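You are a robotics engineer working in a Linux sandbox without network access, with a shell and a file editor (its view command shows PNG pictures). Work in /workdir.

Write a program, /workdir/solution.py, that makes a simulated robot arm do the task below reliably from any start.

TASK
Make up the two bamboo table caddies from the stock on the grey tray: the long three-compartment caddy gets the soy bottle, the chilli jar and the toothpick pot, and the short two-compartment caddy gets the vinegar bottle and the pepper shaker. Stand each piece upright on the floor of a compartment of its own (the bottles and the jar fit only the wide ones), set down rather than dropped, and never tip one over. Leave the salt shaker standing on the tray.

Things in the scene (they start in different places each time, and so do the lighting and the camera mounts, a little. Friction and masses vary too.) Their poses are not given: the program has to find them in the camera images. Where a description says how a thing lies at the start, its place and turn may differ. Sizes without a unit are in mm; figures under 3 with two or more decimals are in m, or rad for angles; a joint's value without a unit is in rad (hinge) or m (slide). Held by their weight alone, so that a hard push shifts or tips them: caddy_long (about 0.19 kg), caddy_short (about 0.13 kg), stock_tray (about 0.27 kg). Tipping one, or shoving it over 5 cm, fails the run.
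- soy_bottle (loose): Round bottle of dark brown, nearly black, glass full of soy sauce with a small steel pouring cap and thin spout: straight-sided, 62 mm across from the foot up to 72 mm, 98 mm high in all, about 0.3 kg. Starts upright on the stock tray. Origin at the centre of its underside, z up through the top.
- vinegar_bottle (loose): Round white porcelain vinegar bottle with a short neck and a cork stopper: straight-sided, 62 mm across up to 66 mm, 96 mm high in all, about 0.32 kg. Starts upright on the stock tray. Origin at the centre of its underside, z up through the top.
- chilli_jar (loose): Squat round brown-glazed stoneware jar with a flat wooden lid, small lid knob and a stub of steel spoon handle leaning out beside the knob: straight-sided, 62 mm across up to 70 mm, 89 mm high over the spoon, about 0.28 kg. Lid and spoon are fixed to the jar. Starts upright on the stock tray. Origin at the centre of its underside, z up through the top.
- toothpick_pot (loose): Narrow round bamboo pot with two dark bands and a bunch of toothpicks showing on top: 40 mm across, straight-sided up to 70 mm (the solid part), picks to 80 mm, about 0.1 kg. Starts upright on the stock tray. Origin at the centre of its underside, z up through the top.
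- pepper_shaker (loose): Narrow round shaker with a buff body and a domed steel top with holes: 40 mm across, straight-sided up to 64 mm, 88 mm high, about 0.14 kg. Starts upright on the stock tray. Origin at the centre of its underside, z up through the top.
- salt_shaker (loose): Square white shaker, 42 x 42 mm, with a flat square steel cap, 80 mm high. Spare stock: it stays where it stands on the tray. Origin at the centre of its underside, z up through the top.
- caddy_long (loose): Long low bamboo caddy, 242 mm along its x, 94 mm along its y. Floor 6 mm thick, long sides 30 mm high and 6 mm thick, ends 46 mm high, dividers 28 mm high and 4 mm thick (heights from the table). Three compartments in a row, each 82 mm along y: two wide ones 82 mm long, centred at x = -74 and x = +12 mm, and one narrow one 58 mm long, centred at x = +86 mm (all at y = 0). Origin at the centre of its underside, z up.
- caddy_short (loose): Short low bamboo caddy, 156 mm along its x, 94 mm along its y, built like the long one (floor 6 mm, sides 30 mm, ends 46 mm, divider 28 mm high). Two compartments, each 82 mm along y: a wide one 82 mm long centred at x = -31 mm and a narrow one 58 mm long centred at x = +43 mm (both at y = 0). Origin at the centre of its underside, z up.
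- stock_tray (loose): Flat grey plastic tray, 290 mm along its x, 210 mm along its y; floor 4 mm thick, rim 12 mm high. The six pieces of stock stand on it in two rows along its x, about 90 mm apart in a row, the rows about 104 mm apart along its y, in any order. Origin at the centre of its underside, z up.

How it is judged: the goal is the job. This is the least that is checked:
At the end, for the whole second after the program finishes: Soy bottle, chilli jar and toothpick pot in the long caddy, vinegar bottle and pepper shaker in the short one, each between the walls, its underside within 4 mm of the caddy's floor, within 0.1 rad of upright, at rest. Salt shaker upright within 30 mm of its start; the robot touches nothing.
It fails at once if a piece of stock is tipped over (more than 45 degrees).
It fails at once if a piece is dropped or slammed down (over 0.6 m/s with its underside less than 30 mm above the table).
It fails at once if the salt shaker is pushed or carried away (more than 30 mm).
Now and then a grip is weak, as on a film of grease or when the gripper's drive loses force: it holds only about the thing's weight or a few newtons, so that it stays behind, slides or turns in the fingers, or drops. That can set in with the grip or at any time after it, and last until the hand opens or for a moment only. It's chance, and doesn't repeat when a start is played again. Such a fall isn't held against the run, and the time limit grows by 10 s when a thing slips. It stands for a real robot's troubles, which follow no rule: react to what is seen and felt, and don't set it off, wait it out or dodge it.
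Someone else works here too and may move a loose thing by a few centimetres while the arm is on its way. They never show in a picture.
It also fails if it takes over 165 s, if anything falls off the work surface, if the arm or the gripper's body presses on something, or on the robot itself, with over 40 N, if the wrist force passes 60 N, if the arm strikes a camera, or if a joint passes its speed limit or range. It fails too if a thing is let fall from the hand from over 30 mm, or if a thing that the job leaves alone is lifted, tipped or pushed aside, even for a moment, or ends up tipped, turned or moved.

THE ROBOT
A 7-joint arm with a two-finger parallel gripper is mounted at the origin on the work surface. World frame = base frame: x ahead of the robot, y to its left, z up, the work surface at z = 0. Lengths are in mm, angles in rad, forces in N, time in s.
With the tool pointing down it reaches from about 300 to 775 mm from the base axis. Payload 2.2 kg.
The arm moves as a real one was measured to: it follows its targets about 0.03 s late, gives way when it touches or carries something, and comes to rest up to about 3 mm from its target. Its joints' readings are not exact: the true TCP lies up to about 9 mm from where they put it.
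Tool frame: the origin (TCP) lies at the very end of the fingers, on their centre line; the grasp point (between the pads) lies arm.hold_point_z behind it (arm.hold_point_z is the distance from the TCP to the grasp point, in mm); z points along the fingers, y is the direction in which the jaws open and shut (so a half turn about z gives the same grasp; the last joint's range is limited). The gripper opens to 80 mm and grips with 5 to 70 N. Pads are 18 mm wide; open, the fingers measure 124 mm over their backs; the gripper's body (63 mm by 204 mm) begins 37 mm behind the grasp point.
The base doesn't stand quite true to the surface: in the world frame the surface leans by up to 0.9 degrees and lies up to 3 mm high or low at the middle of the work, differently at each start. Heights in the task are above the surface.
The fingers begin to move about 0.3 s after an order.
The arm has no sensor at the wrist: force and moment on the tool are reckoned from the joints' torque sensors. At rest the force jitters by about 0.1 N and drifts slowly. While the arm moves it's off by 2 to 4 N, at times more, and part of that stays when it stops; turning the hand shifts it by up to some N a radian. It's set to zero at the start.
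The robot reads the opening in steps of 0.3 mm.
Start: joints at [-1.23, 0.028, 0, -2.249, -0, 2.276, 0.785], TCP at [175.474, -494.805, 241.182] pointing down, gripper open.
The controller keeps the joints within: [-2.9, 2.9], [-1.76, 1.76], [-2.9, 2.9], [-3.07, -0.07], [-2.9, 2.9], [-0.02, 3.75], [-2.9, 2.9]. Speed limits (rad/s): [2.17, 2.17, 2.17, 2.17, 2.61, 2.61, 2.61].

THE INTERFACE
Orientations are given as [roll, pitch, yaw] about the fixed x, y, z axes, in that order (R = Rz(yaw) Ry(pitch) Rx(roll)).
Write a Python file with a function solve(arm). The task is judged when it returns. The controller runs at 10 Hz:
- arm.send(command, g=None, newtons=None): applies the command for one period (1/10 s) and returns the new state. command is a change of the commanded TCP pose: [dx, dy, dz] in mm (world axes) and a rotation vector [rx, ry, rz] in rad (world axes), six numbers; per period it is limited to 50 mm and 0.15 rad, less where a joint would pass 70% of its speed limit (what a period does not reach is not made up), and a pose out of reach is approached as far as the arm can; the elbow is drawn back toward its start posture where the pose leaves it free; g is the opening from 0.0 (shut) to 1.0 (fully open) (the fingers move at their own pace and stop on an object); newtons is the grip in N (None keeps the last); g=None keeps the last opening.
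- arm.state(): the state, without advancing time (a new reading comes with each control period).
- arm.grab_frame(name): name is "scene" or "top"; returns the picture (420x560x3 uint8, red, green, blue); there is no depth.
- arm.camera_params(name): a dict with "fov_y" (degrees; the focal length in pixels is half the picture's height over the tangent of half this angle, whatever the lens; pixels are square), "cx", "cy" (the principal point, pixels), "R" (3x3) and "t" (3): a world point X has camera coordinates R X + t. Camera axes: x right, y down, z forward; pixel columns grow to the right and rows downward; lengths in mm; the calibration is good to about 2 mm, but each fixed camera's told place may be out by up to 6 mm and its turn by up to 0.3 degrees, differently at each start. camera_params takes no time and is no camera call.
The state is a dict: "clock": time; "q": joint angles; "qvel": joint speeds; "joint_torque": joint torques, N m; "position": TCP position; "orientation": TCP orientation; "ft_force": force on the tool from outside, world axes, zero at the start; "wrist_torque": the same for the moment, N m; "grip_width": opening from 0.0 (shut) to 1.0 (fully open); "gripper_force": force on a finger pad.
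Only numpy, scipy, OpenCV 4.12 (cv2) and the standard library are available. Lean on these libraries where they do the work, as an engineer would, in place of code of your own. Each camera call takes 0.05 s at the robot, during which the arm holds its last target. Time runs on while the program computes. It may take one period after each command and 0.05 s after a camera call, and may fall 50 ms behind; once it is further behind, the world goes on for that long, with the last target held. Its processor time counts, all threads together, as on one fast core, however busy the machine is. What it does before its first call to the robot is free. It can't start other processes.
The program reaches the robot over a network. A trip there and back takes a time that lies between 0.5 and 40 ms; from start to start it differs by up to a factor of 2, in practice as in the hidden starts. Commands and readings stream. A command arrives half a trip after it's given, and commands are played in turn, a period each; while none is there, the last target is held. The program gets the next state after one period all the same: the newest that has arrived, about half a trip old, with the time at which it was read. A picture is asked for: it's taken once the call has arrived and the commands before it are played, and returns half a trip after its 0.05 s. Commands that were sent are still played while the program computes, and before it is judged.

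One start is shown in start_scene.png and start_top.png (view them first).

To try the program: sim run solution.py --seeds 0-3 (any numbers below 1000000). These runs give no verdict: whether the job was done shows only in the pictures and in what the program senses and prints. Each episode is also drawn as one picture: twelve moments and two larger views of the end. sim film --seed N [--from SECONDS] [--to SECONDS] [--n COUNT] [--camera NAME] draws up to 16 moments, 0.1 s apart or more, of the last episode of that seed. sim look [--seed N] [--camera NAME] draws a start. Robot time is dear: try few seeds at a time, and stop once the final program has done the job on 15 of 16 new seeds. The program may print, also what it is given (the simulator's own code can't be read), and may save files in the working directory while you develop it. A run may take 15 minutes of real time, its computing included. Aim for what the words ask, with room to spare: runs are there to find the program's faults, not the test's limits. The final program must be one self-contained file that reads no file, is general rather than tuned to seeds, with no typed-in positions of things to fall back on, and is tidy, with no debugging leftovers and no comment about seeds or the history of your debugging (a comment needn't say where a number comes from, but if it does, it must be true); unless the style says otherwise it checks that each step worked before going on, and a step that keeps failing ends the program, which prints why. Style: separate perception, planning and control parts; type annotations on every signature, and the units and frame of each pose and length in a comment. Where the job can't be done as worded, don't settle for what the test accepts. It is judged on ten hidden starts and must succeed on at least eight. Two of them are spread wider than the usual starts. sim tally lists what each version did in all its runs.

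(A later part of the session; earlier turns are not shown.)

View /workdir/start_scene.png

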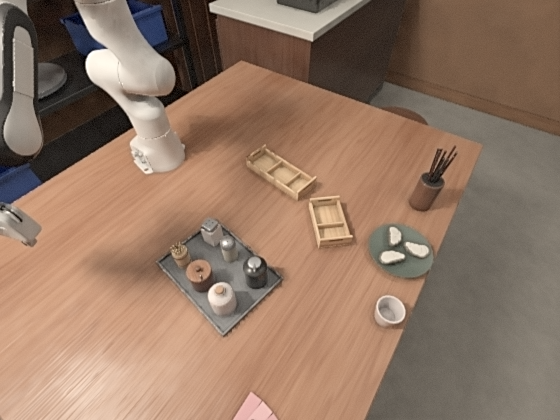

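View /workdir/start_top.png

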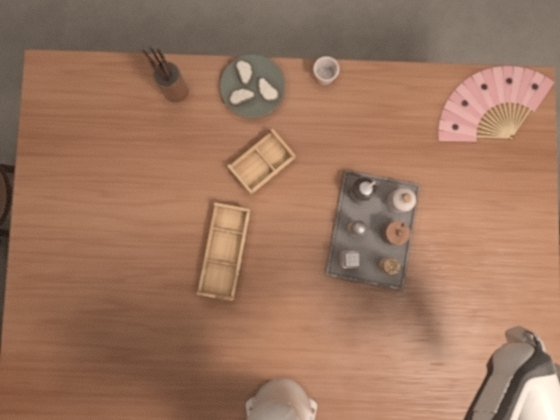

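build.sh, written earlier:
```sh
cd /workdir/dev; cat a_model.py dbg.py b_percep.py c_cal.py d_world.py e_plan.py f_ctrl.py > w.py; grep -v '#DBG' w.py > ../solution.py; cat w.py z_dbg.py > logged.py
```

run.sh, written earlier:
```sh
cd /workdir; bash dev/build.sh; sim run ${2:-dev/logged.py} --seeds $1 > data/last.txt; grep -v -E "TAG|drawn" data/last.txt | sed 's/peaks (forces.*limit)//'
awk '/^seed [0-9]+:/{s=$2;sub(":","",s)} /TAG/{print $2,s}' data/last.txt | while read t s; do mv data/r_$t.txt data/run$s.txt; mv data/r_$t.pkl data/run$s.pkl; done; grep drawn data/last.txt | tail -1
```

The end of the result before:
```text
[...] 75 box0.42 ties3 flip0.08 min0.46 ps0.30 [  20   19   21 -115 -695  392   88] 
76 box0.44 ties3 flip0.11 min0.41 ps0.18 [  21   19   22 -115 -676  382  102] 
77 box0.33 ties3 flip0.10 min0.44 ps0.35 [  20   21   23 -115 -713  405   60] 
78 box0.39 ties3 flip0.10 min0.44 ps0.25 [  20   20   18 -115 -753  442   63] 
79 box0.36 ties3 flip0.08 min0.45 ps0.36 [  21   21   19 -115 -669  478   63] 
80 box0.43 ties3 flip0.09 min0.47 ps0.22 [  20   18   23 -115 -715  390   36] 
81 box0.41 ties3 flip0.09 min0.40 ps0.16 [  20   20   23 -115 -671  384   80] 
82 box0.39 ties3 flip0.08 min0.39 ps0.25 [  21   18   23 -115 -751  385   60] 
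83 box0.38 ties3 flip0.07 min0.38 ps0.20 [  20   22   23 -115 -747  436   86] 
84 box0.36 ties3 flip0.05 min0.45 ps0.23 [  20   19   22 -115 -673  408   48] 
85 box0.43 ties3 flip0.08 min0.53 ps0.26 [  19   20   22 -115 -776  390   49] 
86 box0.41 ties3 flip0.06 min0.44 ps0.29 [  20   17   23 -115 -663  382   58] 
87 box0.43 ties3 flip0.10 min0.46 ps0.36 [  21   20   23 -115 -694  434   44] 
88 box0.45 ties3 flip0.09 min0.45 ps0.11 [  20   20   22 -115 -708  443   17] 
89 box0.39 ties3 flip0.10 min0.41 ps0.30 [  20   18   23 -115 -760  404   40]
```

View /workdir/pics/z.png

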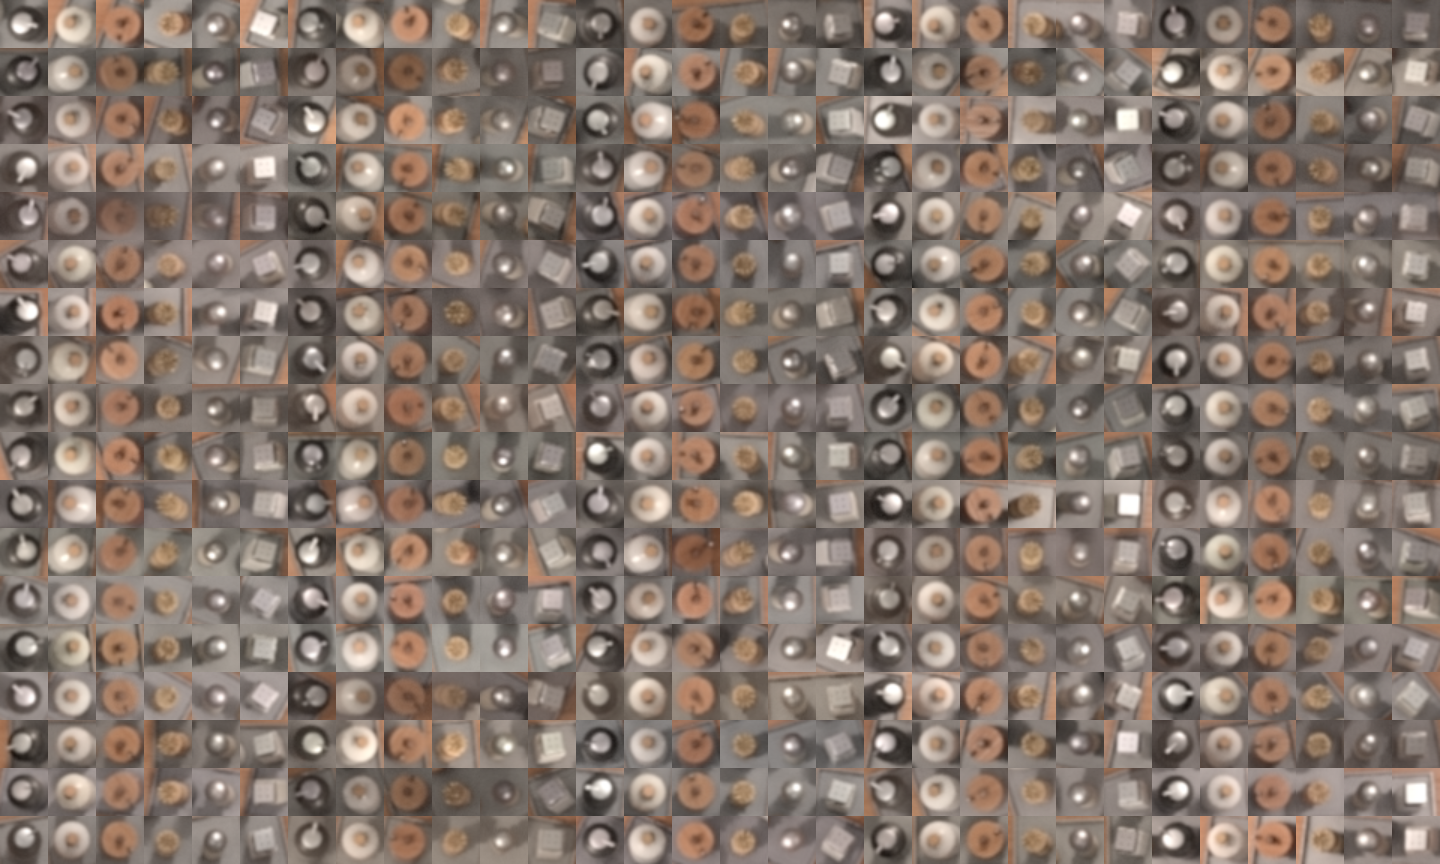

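```bash
cd /workdir; sed -e 's/for s in range(20)/for s in (38,34,18,39,40,47,63,88,15,66,27,21)/; s/cal.cameras\[1\]);t1/*cal.cameras);t1/; s/for i in range(5)\])/for i in range(3)])/; s/^        cv2.polylines(im,\[px(r\[:,:2\])\],0,(0,255,0),1)/&;cv2.polylines(im,[px(body_axis(p.waypoint[:2],p.waypoint[3]))],0,(255,255,0),1)/' dev/t5.py > dev/t5b.py; OPENBLAS_NUM_THREADS=1 python3 dev/t5b.py | grep -E "^  +\["; cat > dev/t10.py <<'E'
from t1 import *
from multiprocessing import Pool
def div(n,V,pose,z):
    sh=BOXES[n];pts=np.array([(x,y,z) for x in sh.dividers for y in np.linspace(-30,30,9)]);o=[]
    for v in V:
        p=v.camera.project(to_table(pose,pts));t=v.camera.project(to_table(pose,pts+(0,1,0)))-p;nn=t[:,::-1]*(-1,1)/length(t)[:,None]
        o.append(v.edge_fit(p+np.linspace(-2,2,5)[:,None,None]*nn,nn).mean())
    return np.array(o)
def f(s):
    cv2.setNumThreads(1);d,cams=load(s);q=d['state']['q'];cal=Calibration([cams['top'],cams['scene']])
    mk=lambda:[View(d[c][0],k,cal.frames(q)) for c,k in zip(cams,cal.cameras)]
    V=mk();B=find_boxes(V[0]);cal.tie(V,B);cal.solve();V=mk();M=[v.clear for v in V];o=[]
    for n in('long','short'):
        a,b=sorted([fit_box(n,V,M,B[n]+(0,0,k),21,.04) for k in(0,np.pi)],key=lambda f:-f[1])
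        tile=np.vstack([cv2.resize(cv2.getRectSubPix(d[c][0],(110,110),tuple(v.camera.project(at_height(a[0][:2],30)))),(275,275),interpolation=2) for c,v in zip(cams,V)])
        o.append((round(a[1]-b[1],3),s,n,(div(n,V,a[0],28)-div(n,V,a[0]+(0,0,np.pi),28)).round(2),tile))
    return o
R=sum(Pool(4).map(f,range(90)),[]);R.sort(key=lambda r:r[0])
for r in R[:8]:print(r[:4])
cv2.imwrite('pics/z0.png',np.hstack([r[4] for r in R[:6]])[...,::-1])
R.sort(key=lambda r:r[3].sum());print()
for r in R[:8]:print(r[:4])
E
OPENBLAS_NUM_THREADS=1 python3 dev/t10.py
```

View /workdir/pics/z.png

View /workdir/pics/z0.png

```text
      [0.5  1.15 0.6 ] ['vi m21/22 lo0 g25 h115 r654', 'ch m22/22 lo0 g25 h115 r510', 'so m18/20 lo50 g20 h115 r644', 'pe m21/21 lo0 g23 h115 r557', 'to m22/18 lo0 g23 h115 r670']
      [0.49 1.08 0.59] ['so m21/22 lo0 g41 h115 r589', 'vi m21/22 lo0 g26 h115 r722', 'pe m22/21 lo0 g23 h115 r569', 'ch m21/19 lo0 g24 h115 r676', 'to m22/20 lo0 g23 h115 r749']
      [0.47 0.96 0.53] ['so m21/21 lo0 g24 h115 r710', 'vi m22/22 lo0 g36 h115 r619', 'pe m22/19 lo0 g23 h115 r693', 'ch m22/21 lo0 g24 h115 r728', 'to m22/21 lo0 g21 h115 r781']
      [0.44 0.85 0.58] ['so m21/22 lo0 g32 h115 r486', 'vi m21/22 lo0 g25 h115 r637', 'ch m22/22 lo0 g24 h115 r548', 'pe m21/19 lo0 g23 h115 r576', 'to m21/20 lo0 g23 h115 r656']
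      [0.44 0.89 0.57] ['so m21/22 lo0 g26 h115 r638', 'vi m22/22 lo0 g26 h115 r659', 'ch m22/22 lo0 g24 h115 r721', 'pe m21/19 lo0 g22 h115 r686', 'to m22/19 lo0 g18 h115 r793']
      [0.5  0.9  0.54] ['so m20/22 lo0 g28 h115 r694', 'ch m22/22 lo0 g24 h115 r723', 'vi m18/21 lo0 g27 h115 r630', 'pe m22/22 lo0 g23 h115 r611', 'to m22/19 lo0 g18 h115 r796']
      [0.48 0.88 0.58] ['so m19/22 lo0 g29 h115 r619', 'vi m21/22 lo0 g25 h115 r607', 'ch m19/21 lo0 g22 h115 r715', 'pe m21/19 lo0 g23 h115 r700', 'to m21/20 lo0 g23 h115 r727']
      [0.48 0.89 0.59] ['so m21/21 lo0 g31 h115 r555', 'vi m22/22 lo0 g22 h115 r708', 'ch m22/21 lo0 g24 h115 r576', 'pe m21/20 lo0 g23 h115 r628', 'to m20/22 lo0 g23 h115 r635']
      [0.48 1.07 0.58] ['vi m21/21 lo0 g27 h115 r674', 'so m19/22 lo0 g28 h115 r623', 'ch m22/21 lo0 g24 h115 r676', 'pe m21/6 lo0 g23 h115 r643', 'to m21/22 lo0 g23 h115 r726']
      [0.45 0.91 0.57] ['so m21/22 lo0 g22 h115 r709', 'vi m21/22 lo0 g21 h115 r708', 'ch m22/21 lo0 g24 h115 r571', 'pe m21/22 lo0 g23 h115 r551', 'to m22/21 lo0 g23 h115 r613']
      [0.47 0.91 0.57] ['so m20/21 lo0 g24 h115 r538', 'vi m22/22 lo0 g7 h178 r629', 'ch m22/21 lo0 g24 h115 r590', 'pe m21/19 lo0 g23 h115 r505', 'to m20/21 lo0 g23 h115 r654']
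      [0.46 1.02 0.57] ['so m21/21 lo0 g37 h115 r584', 'vi m21/22 lo0 g32 h115 r708', 'ch m22/18 lo0 g24 h115 r666', 'pe m21/20 lo0 g23 h115 r522', 'to m22/13 lo0 g23 h115 r737']
(0.003, 38, 'long', array([0.56, 0.52]))
(0.017, 34, 'long', array([0.5 , 0.38]))
(0.033, 18, 'short', array([0.36, 0.54]))
(0.038, 39, 'short', array([0.43, 0.49]))
(0.039, 23, 'long', array([0.28, 0.57]))
(0.045, 73, 'long', array([0.34, 0.38]))
(0.048, 69, 'long', array([0.41, 0.25]))
(0.05, 1, 'short', array([0.58, 0.4 ]))

(0.17, 55, 'short', array([0.08, 0.1 ]))
(0.12, 74, 'short', array([0.14, 0.07]))
(0.095, 61, 'long', array([0.02, 0.27]))
(0.173, 35, 'short', array([ 0.45, -0.1 ]))
(0.07, 70, 'short', array([ 0.39, -0.03]))
(0.128, 76, 'short', array([ 0.47, -0.1 ]))
(0.129, 9, 'short', array([0.25, 0.14]))
(0.138, 36, 'short', array([ 0.52, -0.11]))
```

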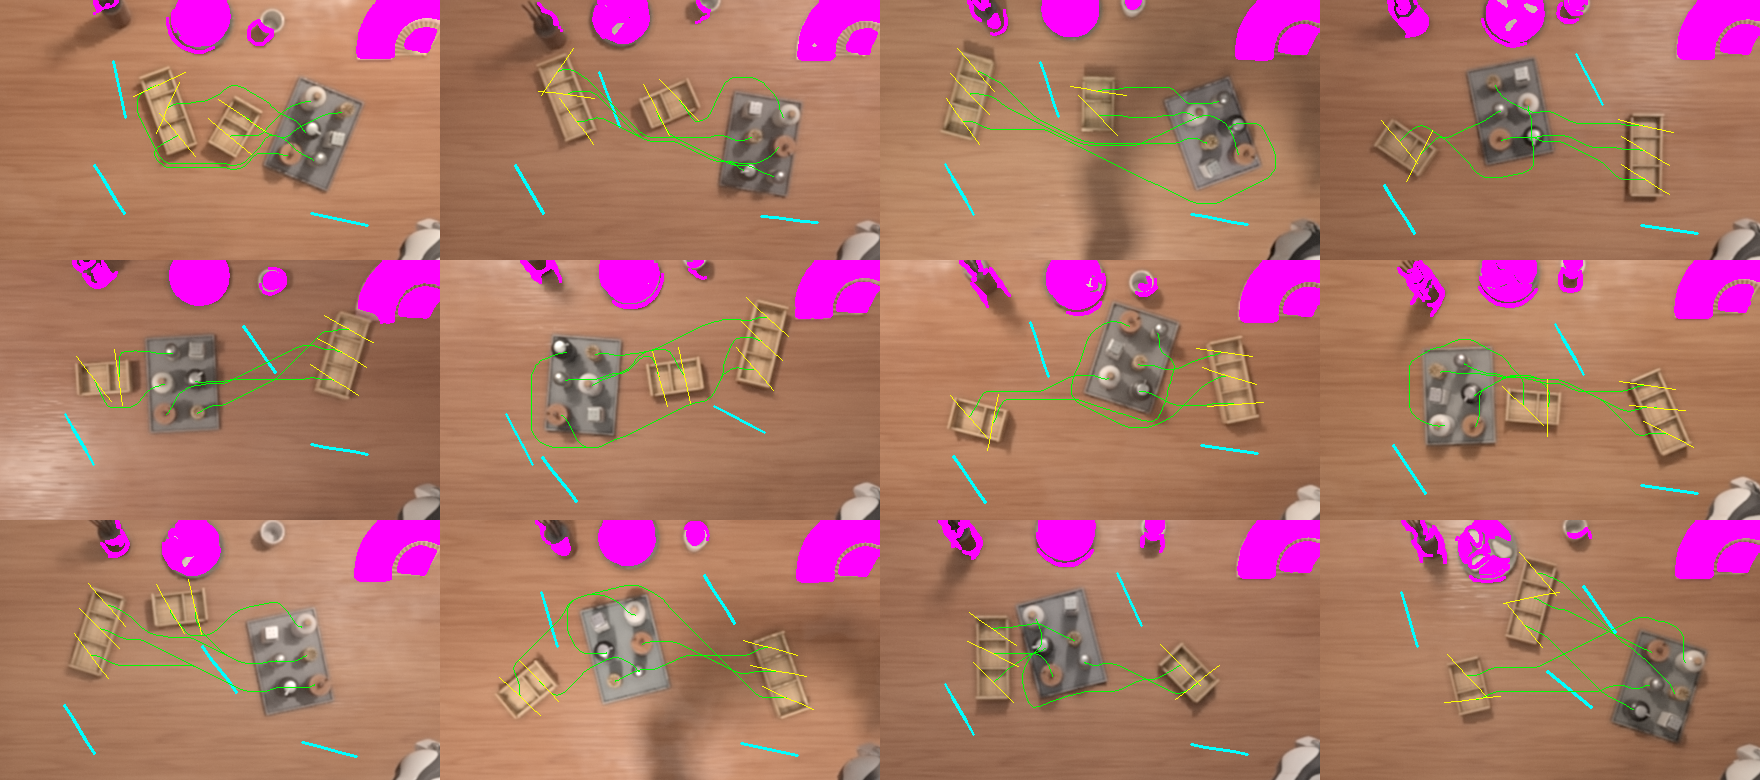

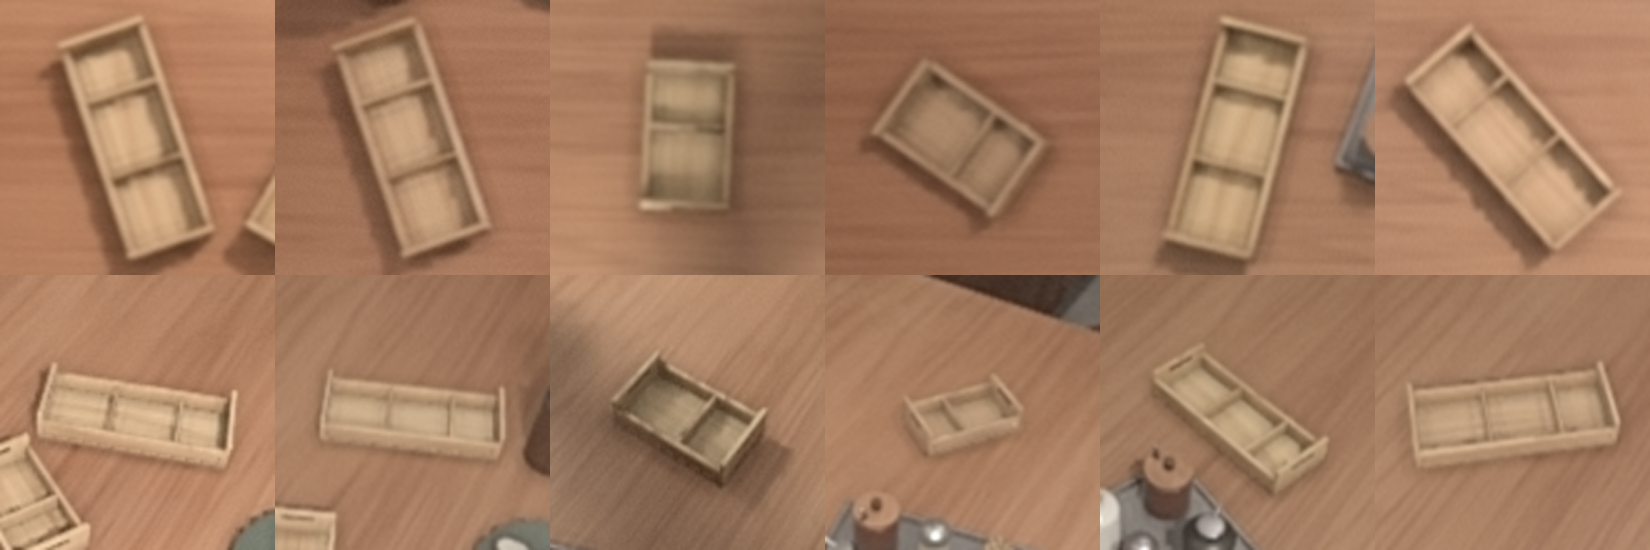

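```bash
cd /workdir; PYTHONPATH=dev python3 - <<'E'
from ed import sub
sub('dev/b_percep.py',("def rectangle_candidates",'''def orient_box(name: str, views: list[View], guess: Array) -> Array:
    """Refine a pose in all views, and tell a caddy's ends apart by where its dividers show."""
    masks = [view.clear for view in views]
    if not BOXES[name].dividers:
        return fit_box(name, views, masks, guess, 21, 0.04)[0]
    tops = np.array([(x, y, DIVIDER_HEIGHT) for x in BOXES[name].dividers for y in np.linspace(-30, 30, 9)])

    def divider_edges(view: View, pose: Array) -> float:
        pixels = view.camera.project(to_table(pose, tops))
        tangent = view.camera.project(to_table(pose, tops + (0, 1, 0))) - pixels
        normals = tangent[:, ::-1] * (-1, 1) / length(tangent)[:, None]
        return view.edge_fit(pixels + np.arange(-2, 3)[:, None, None] * normals, normals).mean()

    fits = [fit_box(name, views, masks, guess + (0, 0, flip), 21, 0.04) for flip in (0, np.pi)]
    return max(fits, key=lambda fit: fit[1] + 0.1 * sum(divider_edges(view, fit[0]) for view in views))[0]


def rectangle_candidates'''),
("           | (np.hypot(","           | (colour[..., 0] < -0.6) | (np.hypot("))
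sub('dev/d_world.py',('''        masks = [view.clear for view in views]
        self.boxes = {name: max((fit_box(name, views, masks, pose + (0, 0, flip), 21, 0.04)
                                 for flip in (0, np.pi)), key=lambda fit: fit[1])[0]
                      for name, pose in boxes.items()}
''','''        self.boxes = {name: orient_box(name, views, pose) for name, pose in boxes.items()}
'''),
('''            shown = self.shown(name, cameras, masks)
            if shown[0] > 0.7 or (name in BOXES and name in self.unsure and shown.sum() > 0.7):
''','''            shown = self.shown(name, cameras, masks)
            fair_view = (shown.sum() if name in BOXES else shown[0]) > 0.7
            if shown.min() > 0.7 or (fair_view and name in self.unsure):
'''))
sub('dev/f_ctrl.py',('''        self.wait(2)
        for _ in range(3):''','''        self.wait(2)
        reached = Rotation.from_euler("xyz", self.state["orientation"])
        if (reached * self.sent_rotation.inv()).magnitude() > 0.03:  # the controller cut a turn short
            DBG("resync", (reached * self.sent_rotation.inv()).as_rotvec())  #DBG
            self.sent_rotation = reached
            self.wait(3)
        for _ in range(3):'''))
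E
bash dev/build.sh; OPENBLAS_NUM_THREADS=1 python3 dev/t5b.py >/dev/null; for s in 47 40; do bash dev/run.sh $s; grep -E "lowered|resync" data/run$s.txt; done; python3 - <<'E'
import pickle,numpy as np
np.set_printoptions(precision=2,suppress=True,linewidth=200)
L=pickle.load(open('data/run47.pkl','rb'))['log']
for st,t,p in [x for x in L if np.hypot(*x[1][:2])>770][::3]: print('%.1f'%st['clock'],np.hypot(*t[:2]).round(),t[2].round(),p-t[:3],st['q'],st['orientation'][:2],st['ft_force'])
E
```

View /workdir/pics/z.png

```text
seed 47: ran (110.51 s, 3.55 s of it while the program computed)
  : {'wrist_N': 8.67, 'joint_speed': 0.47}
  printed:
    [24.0] Moving the soy: the stock is not where it was; looking again.
    [108.8] Both caddies are made up.
    [108.8] soy(1.8,0.2) chi(-0.7,-0.8) too(-0.1,-1.2) vin(1.9,-0.3) pep(2.3,-0.8)
1 run
seed 47 drawn, picture: /workdir/pics/film_113_47.png
lowered 0.22259777573228234 [ 0.85 -0.34  0.12] 43.4167
lowered -0.3866022641504401 [ 0.69 -0.34  0.14] 61.5333
lowered -0.3427627596028202 [ 0.95 -0.16  0.08] 76.4667
lowered -1.0476483083354253 [0.85 0.1  0.07] 90.8917
lowered -2.1194639806451505 [ 0.34 -0.19  3.88] 105.7833
seed 40: ran (101.86 s, 4.94 s of it while the program computed)
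  : {'wrist_N': 11.4, 'joint_speed': 0.58}
  printed:
    [100.3] Both caddies are made up.
    [100.3] soy(0.9,0.1) chi(0.4,-0.2) too(0.4,-0.7) vin(0.1,-0.3) pep(-2.2,1.7)
1 run
seed 40 drawn, picture: /workdir/pics/film_114_40.png
resync [-0.   -0.   -0.19]
resync [-0.   -0.   -0.04]
lowered -0.7027872644425344 [ 0.63 -0.43  0.13] 37.6167
lowered 2.7458686950621995 [0.88 0.17 0.16] 51.55
lowered 1.7132868684696234 [ 0.47 -0.28  0.13] 67.5167
lowered 0.2322391248275295 [0.56 0.19 0.07] 81.8917
lowered 0.13490165580783753 [ 0.7  -0.31  0.12] 97.3583
102.3 771.0 115.0 [-3.38  7.   -0.63] [-0.25  0.93 -0.17 -1.16  0.15  2.1   0.85] [ 3.14 -0.02] [ 3.02  2.3  -0.64]
102.7 791.0 115.0 [-1.1   7.26 -0.96] [-0.31  1.04 -0.17 -0.96  0.15  2.01  0.99] [ 3.14 -0.02] [ 2.54  2.83 -1.61]
103.0 795.0 115.0 [ 0.12 -0.41 -0.57] [-0.34  1.1  -0.16 -0.85  0.15  1.95  1.06] [ 3.14 -0.01] [ 1.44  1.   -1.39]
103.5 795.0 115.0 [ 0.62  1.1  -1.02] [-0.35  1.1  -0.14 -0.85  0.13  1.95  1.07] [ 3.14 -0.01] [ 2.01  2.05 -1.73]
103.8 795.0 106.0 [-0.53  0.53  4.8 ] [-0.36  1.1  -0.12 -0.85  0.11  1.96  1.07] [ 3.14 -0.01] [ 2.34  0.95 -0.74]
104.1 795.0 93.0 [-0.64  0.24  3.05] [-0.37  1.13 -0.1  -0.85  0.09  1.98  1.08] [ 3.14 -0.01] [ 2.61  1.83 -0.37]
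104.4 795.0 79.0 [-0.24  0.28  2.84] [-0.38  1.15 -0.09 -0.84  0.08  1.99  1.08] [ 3.14 -0.01] [ 2.2   2.52 -0.13]
104.7 795.0 72.0 [ 0.05 -0.07  0.84] [-0.39  1.17 -0.07 -0.82  0.07  2.    1.08] [ 3.14 -0.01] [ 3.43  2.   -0.26]
105.0 795.0 67.0 [-0.04  0.01  1.53] [-0.39  1.18 -0.06 -0.82  0.06  2.01  1.09] [ 3.14 -0.01] [2.69 1.86 0.07]
105.3 795.0 61.0 [0.   0.01 1.8 ] [-0.4   1.19 -0.05 -0.81  0.05  2.01  1.09] [ 3.14 -0.01] [ 2.76  2.22 -0.33]
105.6 795.0 56.0 [ 0.34 -0.17  2.92] [-0.4   1.2  -0.05 -0.81  0.04  2.01  1.09] [ 3.14 -0.01] [2.49 2.72 2.28]
105.9 795.0 53.0 [ 0.37 -0.2   2.21] [-0.4   1.21 -0.04 -0.8   0.03  2.02  1.1 ] [ 3.14 -0.01] [2.63 2.72 4.16]
106.2 795.0 53.0 [ 0.32 -0.12  1.97] [-0.4   1.21 -0.04 -0.8   0.03  2.02  1.1 ] [ 3.14 -0.01] [3.25 2.2  0.8 ]
106.5 795.0 53.0 [ 0.17 -0.07  1.01] [-0.41  1.21 -0.03 -0.8   0.03  2.02  1.1 ] [ 3.14 -0.01] [3.43 2.11 0.09]
106.8 795.0 83.0 [  2.31  -1.18 -10.31] [-0.41  1.18 -0.03 -0.81  0.02  2.01  1.1 ] [ 3.14 -0.02] [ 2.09  1.79 -1.65]
107.1 795.0 123.0 [ 1.79 -0.82 -3.28] [-0.41  1.1  -0.03 -0.83  0.02  1.95  1.1 ] [ 3.14 -0.02] [ 2.13  2.76 -0.46]
107.4 792.0 128.0 [3.46 1.57 0.57] [-0.41  1.08 -0.03 -0.85  0.02  1.94  1.1 ] [ 3.14 -0.01] [ 3.29  3.82 -0.37]
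107.7 777.0 128.0 [9.69 4.61 1.38] [-0.44  1.   -0.03 -0.98  0.02  1.99  1.11] [ 3.14 -0.01] [ 3.25  3.43 -0.2 ]
```

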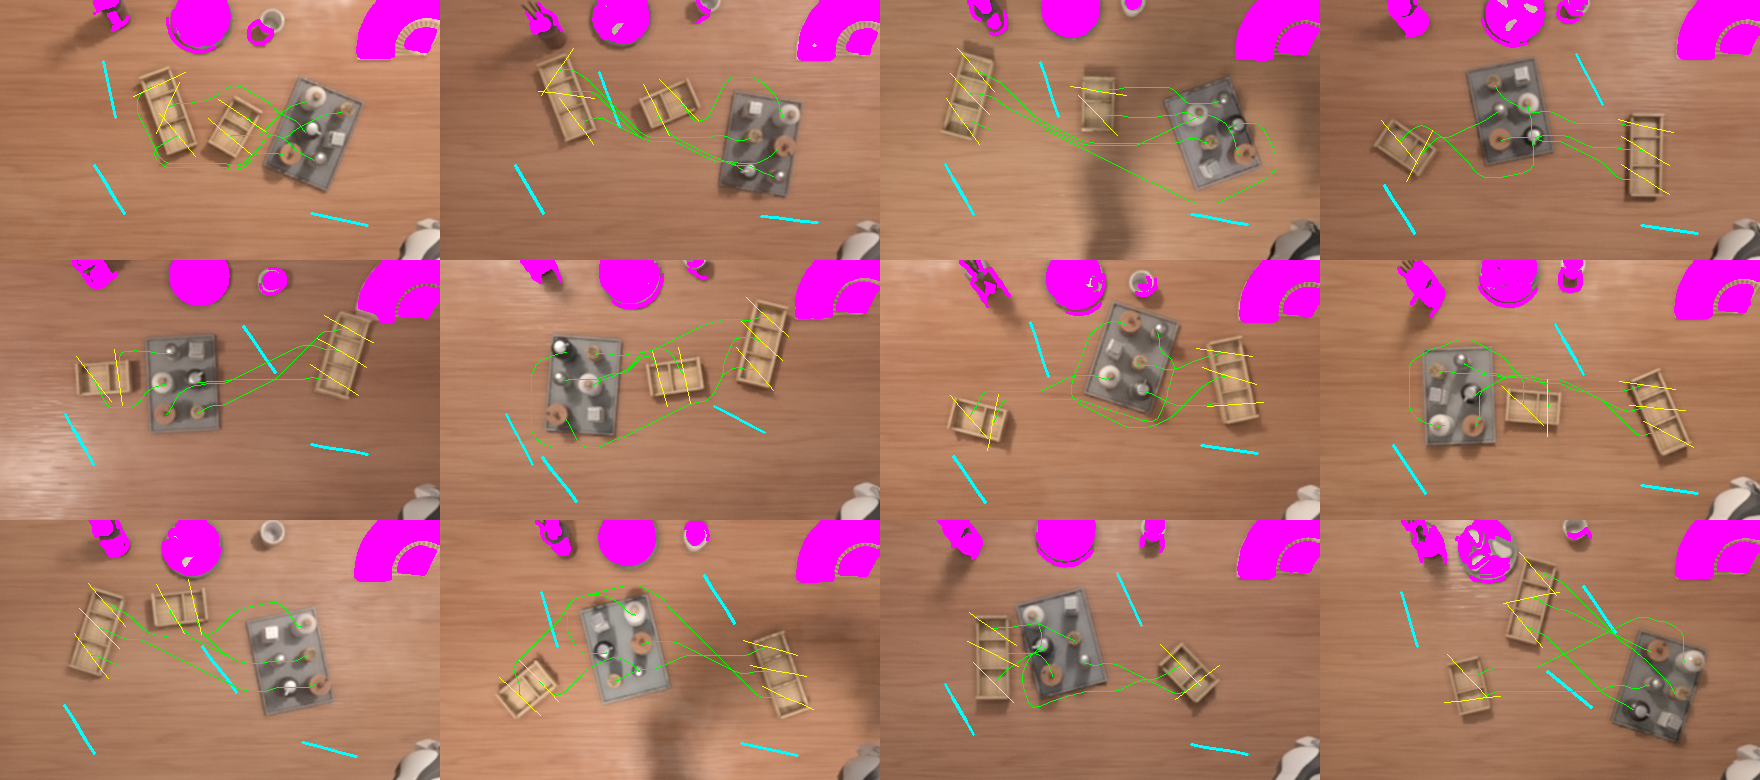

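```bash
cd /workdir; grep -B9 -A10 "PRINT Mov" data/run47.txt | cut -c1-120; PYTHONPATH=dev python3 - <<'E'
from ed import sub
sub('dev/e_plan.py',("YAW_RANGE =","UPRIGHT_REACH = 790.0  # mm from the base axis; further out the tool has to lean\nYAW_RANGE ="),
("def rough_joints",'''def lean(xy: Array) -> float:
    """By how much (rad) the tool points outward, away from the base, at a table point (mm)."""
    return float(np.clip((length(xy) - UPRIGHT_REACH) / TOOL_LENGTH, 0, 0.22))


def rough_joints'''),
("    out, up = length(waypoint[:2]) - LINKS[6][0], waypoint[2] + TOOL_LENGTH - LINKS[0][1]\n    offset = LINKS[3][0]","    out = min(length(waypoint[:2]), UPRIGHT_REACH) - LINKS[6][0]\n    up, offset = waypoint[2] + TOOL_LENGTH - LINKS[0][1], LINKS[3][0]"),
("    return plan_hand(world, name, free[0][:2], scene, present_yaw)","""    foot = free[0][:2]
    xy = foot * (1 - 0.8 * lean(foot) * PIECES[name].grip_height / length(foot))  # a lean swings the foot out
    return plan_hand(world, name, xy, scene, present_yaw)"""))
sub('dev/f_ctrl.py',('''        rotation = misreading * Rotation''','''        outward = Rotation.from_rotvec(at_height(-lean(target[:2]) * turn(bearing(target))[:, 1], 0))
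        rotation = misreading * outward * Rotation'''),
("        turns = np.abs(np.diff([rough_joints(waypoint) for waypoint in route], axis=0)).max(axis=1)","        angles = [np.append(rough_joints(waypoint), waypoint[3]) for waypoint in route]\n        turns = np.abs(np.diff(angles, axis=0)).max(axis=1)"))
sub('dev/c_cal.py',("        lean = cv2","        tilt = cv2"),("= lean, WORK_CENTRE - lean @","= tilt, WORK_CENTRE - tilt @"),("@ lean.T","@ tilt.T"))
sub('dev/inj.py',("PLAN={1:'stay',3:'drop',5:'late',6:'slide',7:'drop'}","PLAN={1:'slide',3:'late',5:'drop'}"))
E
bash dev/build.sh; sed 's/^UPRIGHT_REACH = 790/UPRIGHT_REACH = 755/' dev/logged.py > dev/leaning.py; bash dev/run.sh 47 dev/leaning.py; grep lowered data/run47.txt | tail -1;python3 - <<'E'
import pickle,numpy as np
np.set_printoptions(precision=2,suppress=True,linewidth=200)
L=pickle.load(open('data/run47.pkl','rb'))['log']
for st,t,p in [x for x in L if np.hypot(*x[1][:2])>770][::9]: print('%.1f'%st['clock'],np.hypot(*t[:2]).round(),t[2].round(),p-t[:3],st['q'],st['orientation'][:2],st['ft_force'])
E
cat dev/logged.py dev/inj.py > dev/faulty.py; bash dev/run.sh 24 dev/faulty.py;bash dev/run.sh 38 dev/faulty.py; grep -hE "aside|lowered|closed|search|PRINT" data/run24.txt data/run38.txt
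```

```text
   upd tray [0.39 0.   0.  ] 0.45 [0.47 0.7 ]
   upd long [0. 0. 0.] 0.54 [1. 1.]
   upd short [0. 0. 0.] 0.56 [1. 1.]
   upd soy [-0.56 -0.83  0.  ] 0.44 [0.01 0.88]
   upd vinegar [-0.56  1.39  0.  ] 0.5 [0.47 1.  ]
   upd chilli [-0.56  1.11  0.  ] 0.38 [0.   0.93]
   upd toothpick [ 0.   -0.28  0.  ] 0.57 [1. 1.]
   upd pepper [-25.28 -42.22   0.  ] 0.37 [0.   0.81]
   upd salt [-0.83  1.11  0.  ] 0.32 [0.27 1.  ]
PRINT Moving the soy: the stock is not where it was; looking again.
survey {'soy', 'pepper'} 24.0333
   upd tray [0. 0. 0.] 0.44 [0.81 0.77]
   upd long [0. 0. 0.] 0.54 [1. 1.]
   upd short [0. 0. 0.] 0.56 [1. 1.]
   upd soy [ 0.   -0.28  0.  ] 0.58 [1.   0.89]
   upd vinegar [0.28 0.56 0.  ] 0.6 [1. 1.]
   upd chilli [1.39 0.28 0.  ] 0.5 [0.66 0.89]
   upd toothpick [0.   0.28 0.  ] 0.57 [1. 1.]
   upd pepper [25.83 42.5   0.  ] 0.36 [0.59 0.35]
   upd salt [ 0.83 -0.28  0.  ] 0.5 [1. 1.]
seed 47: ran (106.06 s, 2.75 s of it while the program computed)
  : {'wrist_N': 13.46, 'joint_speed': 0.47}
  printed:
    [104.4] Both caddies are made up.
    [104.4] soy(2.0,0.3) chi(-0.4,-0.5) too(0.3,-0.4) vin(1.4,-0.6) pep(1.0,-1.9)
1 run
seed 47 drawn, picture: /workdir/pics/film_115_47.png
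lowered 2.2067533943411135 [ 0.76 -0.48  0.13] 101.5167
98.3 775.0 115.0 [-1.99  7.12  0.43] [-0.25  0.9  -0.17 -1.24  0.16  2.2   0.8 ] [-3.14 -0.08] [ 3.35  3.19 -0.74]
99.4 787.0 115.0 [ 0.39 -0.13 -0.02] [-0.32  0.91 -0.14 -1.23  0.14  2.3   0.96] [-3.11 -0.16] [ 2.    1.67 -0.55]
100.3 787.0 75.0 [-0.26  0.16  3.27] [-0.36  0.97 -0.09 -1.22  0.09  2.34  0.98] [-3.11 -0.15] [ 2.52  1.36 -0.65]
101.2 787.0 60.0 [-0.02  0.    1.86] [-0.38  1.   -0.06 -1.21  0.06  2.36  1.  ] [-3.11 -0.15] [2.63 1.42 0.12]
102.1 787.0 61.0 [ 0.93 -0.4   0.43] [-0.39  1.   -0.04 -1.2   0.04  2.37  1.01] [-3.11 -0.16] [2.53 1.13 0.94]
103.0 785.0 128.0 [4.49 1.62 2.15] [-0.4   0.89 -0.03 -1.23  0.02  2.27  1.02] [-3.11 -0.16] [2.89 1.74 0.1 ]
seed 24: ran (101.07 s, 4.56 s of it while the program computed)
  : {'wrist_N': 9.92, 'joint_speed': 0.51}; upsets: ['caddy_long was moved 35 mm at 9.6 s']
  printed:
    [33.9] inject slide
    [36.7] Moving the soy: it slipped; looking again.
    [63.3] inject late
    [67.4] Moving the vinegar: it slipped; looking again.
    [91.6] inject drop
    [95.0] Moving the pepper: it slipped; looking again.
    [99.2] Stopped: cannot find these standing upright: pepper.
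    [99.2] soy(2.9,2.3) chi(-1.0,-0.4) too(93.9,-383.7) vin(7.7,-7.2) pep(-57.2,-103.2)
1 run
seed 24 drawn, picture: /workdir/pics/film_116_24.png
seed 38: ran (109.52 s, 6.2 s of it while the program computed)
  : {'wrist_N': 9.71, 'joint_speed': 0.51}; upsets: ['caddy_long was moved 34 mm at 8.2 s']
  printed:
    [32.8] inject slide
    [37.4] Moving the vinegar: it slipped; looking again.
    [68.1] inject late
    [72.7] Moving the pepper: the stock is not where it was; looking again.
    [95.4] inject drop
    [98.6] Moving the toothpick: it slipped; looking again.
    [102.9] Moving the toothpick: the stock is not where it was; looking again.
    [107.7] Stopped: cannot find these standing upright: toothpick.
    [107.7] soy(-6.0,-8.7) chi(0.8,-0.5) too(-222.1,-187.6) vin(-1.1,7.4) pep(-1.5,-3.1)
1 run
seed 38 drawn, picture: /workdir/pics/film_117_38.png
closed 60.6 62.00027922168374 [ 1.41 -0.05 -0.26]
PRINT inject slide
aside 62.13664596273291 [401.97 218.   113.77] 34.2667
aside 0.6062111801242236 [399.51 220.18 112.2 ] 35.1667
PRINT Moving the soy: it slipped; looking again.
search soy [366.99 249.02   0.  ] 0.4594386266890136
closed 60.6 62.00029947794974 [ 1.09  0.76 -0.48]
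lowered -0.565768913721918 [0.61 0.68 0.07] 49.9167
closed 60.6 62.001455426216125 [ 1.47 -0.17 -0.34]
PRINT inject late
lowered 10.60497067089922 [ 0.45 -1.26  0.15] 64.5333
aside 29.704347826086956 [ 506.93 -330.31   72.84] 65.1333
PRINT Moving the vinegar: it slipped; looking again.
closed 60.9 62.000555992126465 [ 1.58 -0.14 -0.71]
lowered -0.6493252410482242 [0.47 0.48 0.09] 82.5083
closed 39.1 61.99886811431497 [ 1.58 -0.19  0.64]
PRINT inject drop
aside 41.2223602484472 [ 488.08 -225.74  115.39] 91.9583
aside 0.6062111801242236 [ 480.61 -228.62   86.79] 93.3583
PRINT Moving the pepper: it slipped; looking again.
search pepper [ 540.84 -118.99    0.  ] 0.11769479462867607
search pepper [ 533.61 -129.27    0.  ] 0.12223377988707793
search pepper [503.34 -58.71   0.  ] 0.1402168994064539
PRINT Stopped: cannot find these standing upright: pepper.
PRINT soy(2.9,2.3) chi(-1.0,-0.4) too(93.9,-383.7) vin(7.7,-7.2) pep(-57.2,-103.2)
closed 60.6 62.000138238072395 [ 1.39 -0.58 -0.27]
PRINT inject slide
aside 62.13664596273291 [490.11 -65.65 114.58] 33.2083
aside 29.098136645962732 [493.7  -54.43 116.14] 34.0083
PRINT Moving the vinegar: it slipped; looking again.
closed 60.9 62.00011610984802 [ 1.43 -0.46 -0.29]
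lowered -0.11143979999912546 [0.46 0.14 0.06] 53.375
closed 60.6 62.000905545428395 [ 1.36 -0.62 -0.8 ]
PRINT inject late
lowered 13.554098939106098 [0.59 0.72 0.16] 69.125
PRINT Moving the pepper: the stock is not where it was; looking again.
closed 39.1 61.99868987314403 [ 1.45 -0.75 -0.84]
lowered -0.7404626936261707 [ 0.83 -0.03  0.08] 86.775
closed 38.8 61.99980905279517 [ 1.37 -0.88  0.19]
PRINT inject drop
aside 40.919254658385086 [ 463.21 -154.32  115.11] 95.8417
aside 0.6062111801242236 [ 469.04 -133.57  105.3 ] 97.2417
PRINT Moving the toothpick: it slipped; looking again.
PRINT Moving the toothpick: the stock is not where it was; looking again.
search toothpick [ 424.57 -103.21    0.  ] 0.19496215132711053
search toothpick [ 424.85 -103.21    0.  ] 0.19299200825886256
search toothpick [ 424.57 -103.21    0.  ] 0.19244966116126808
PRINT Stopped: cannot find these standing upright: toothpick.
PRINT soy(-6.0,-8.7) chi(0.8,-0.5) too(-222.1,-187.6) vin(-1.1,7.4) pep(-1.5,-3.1)
```

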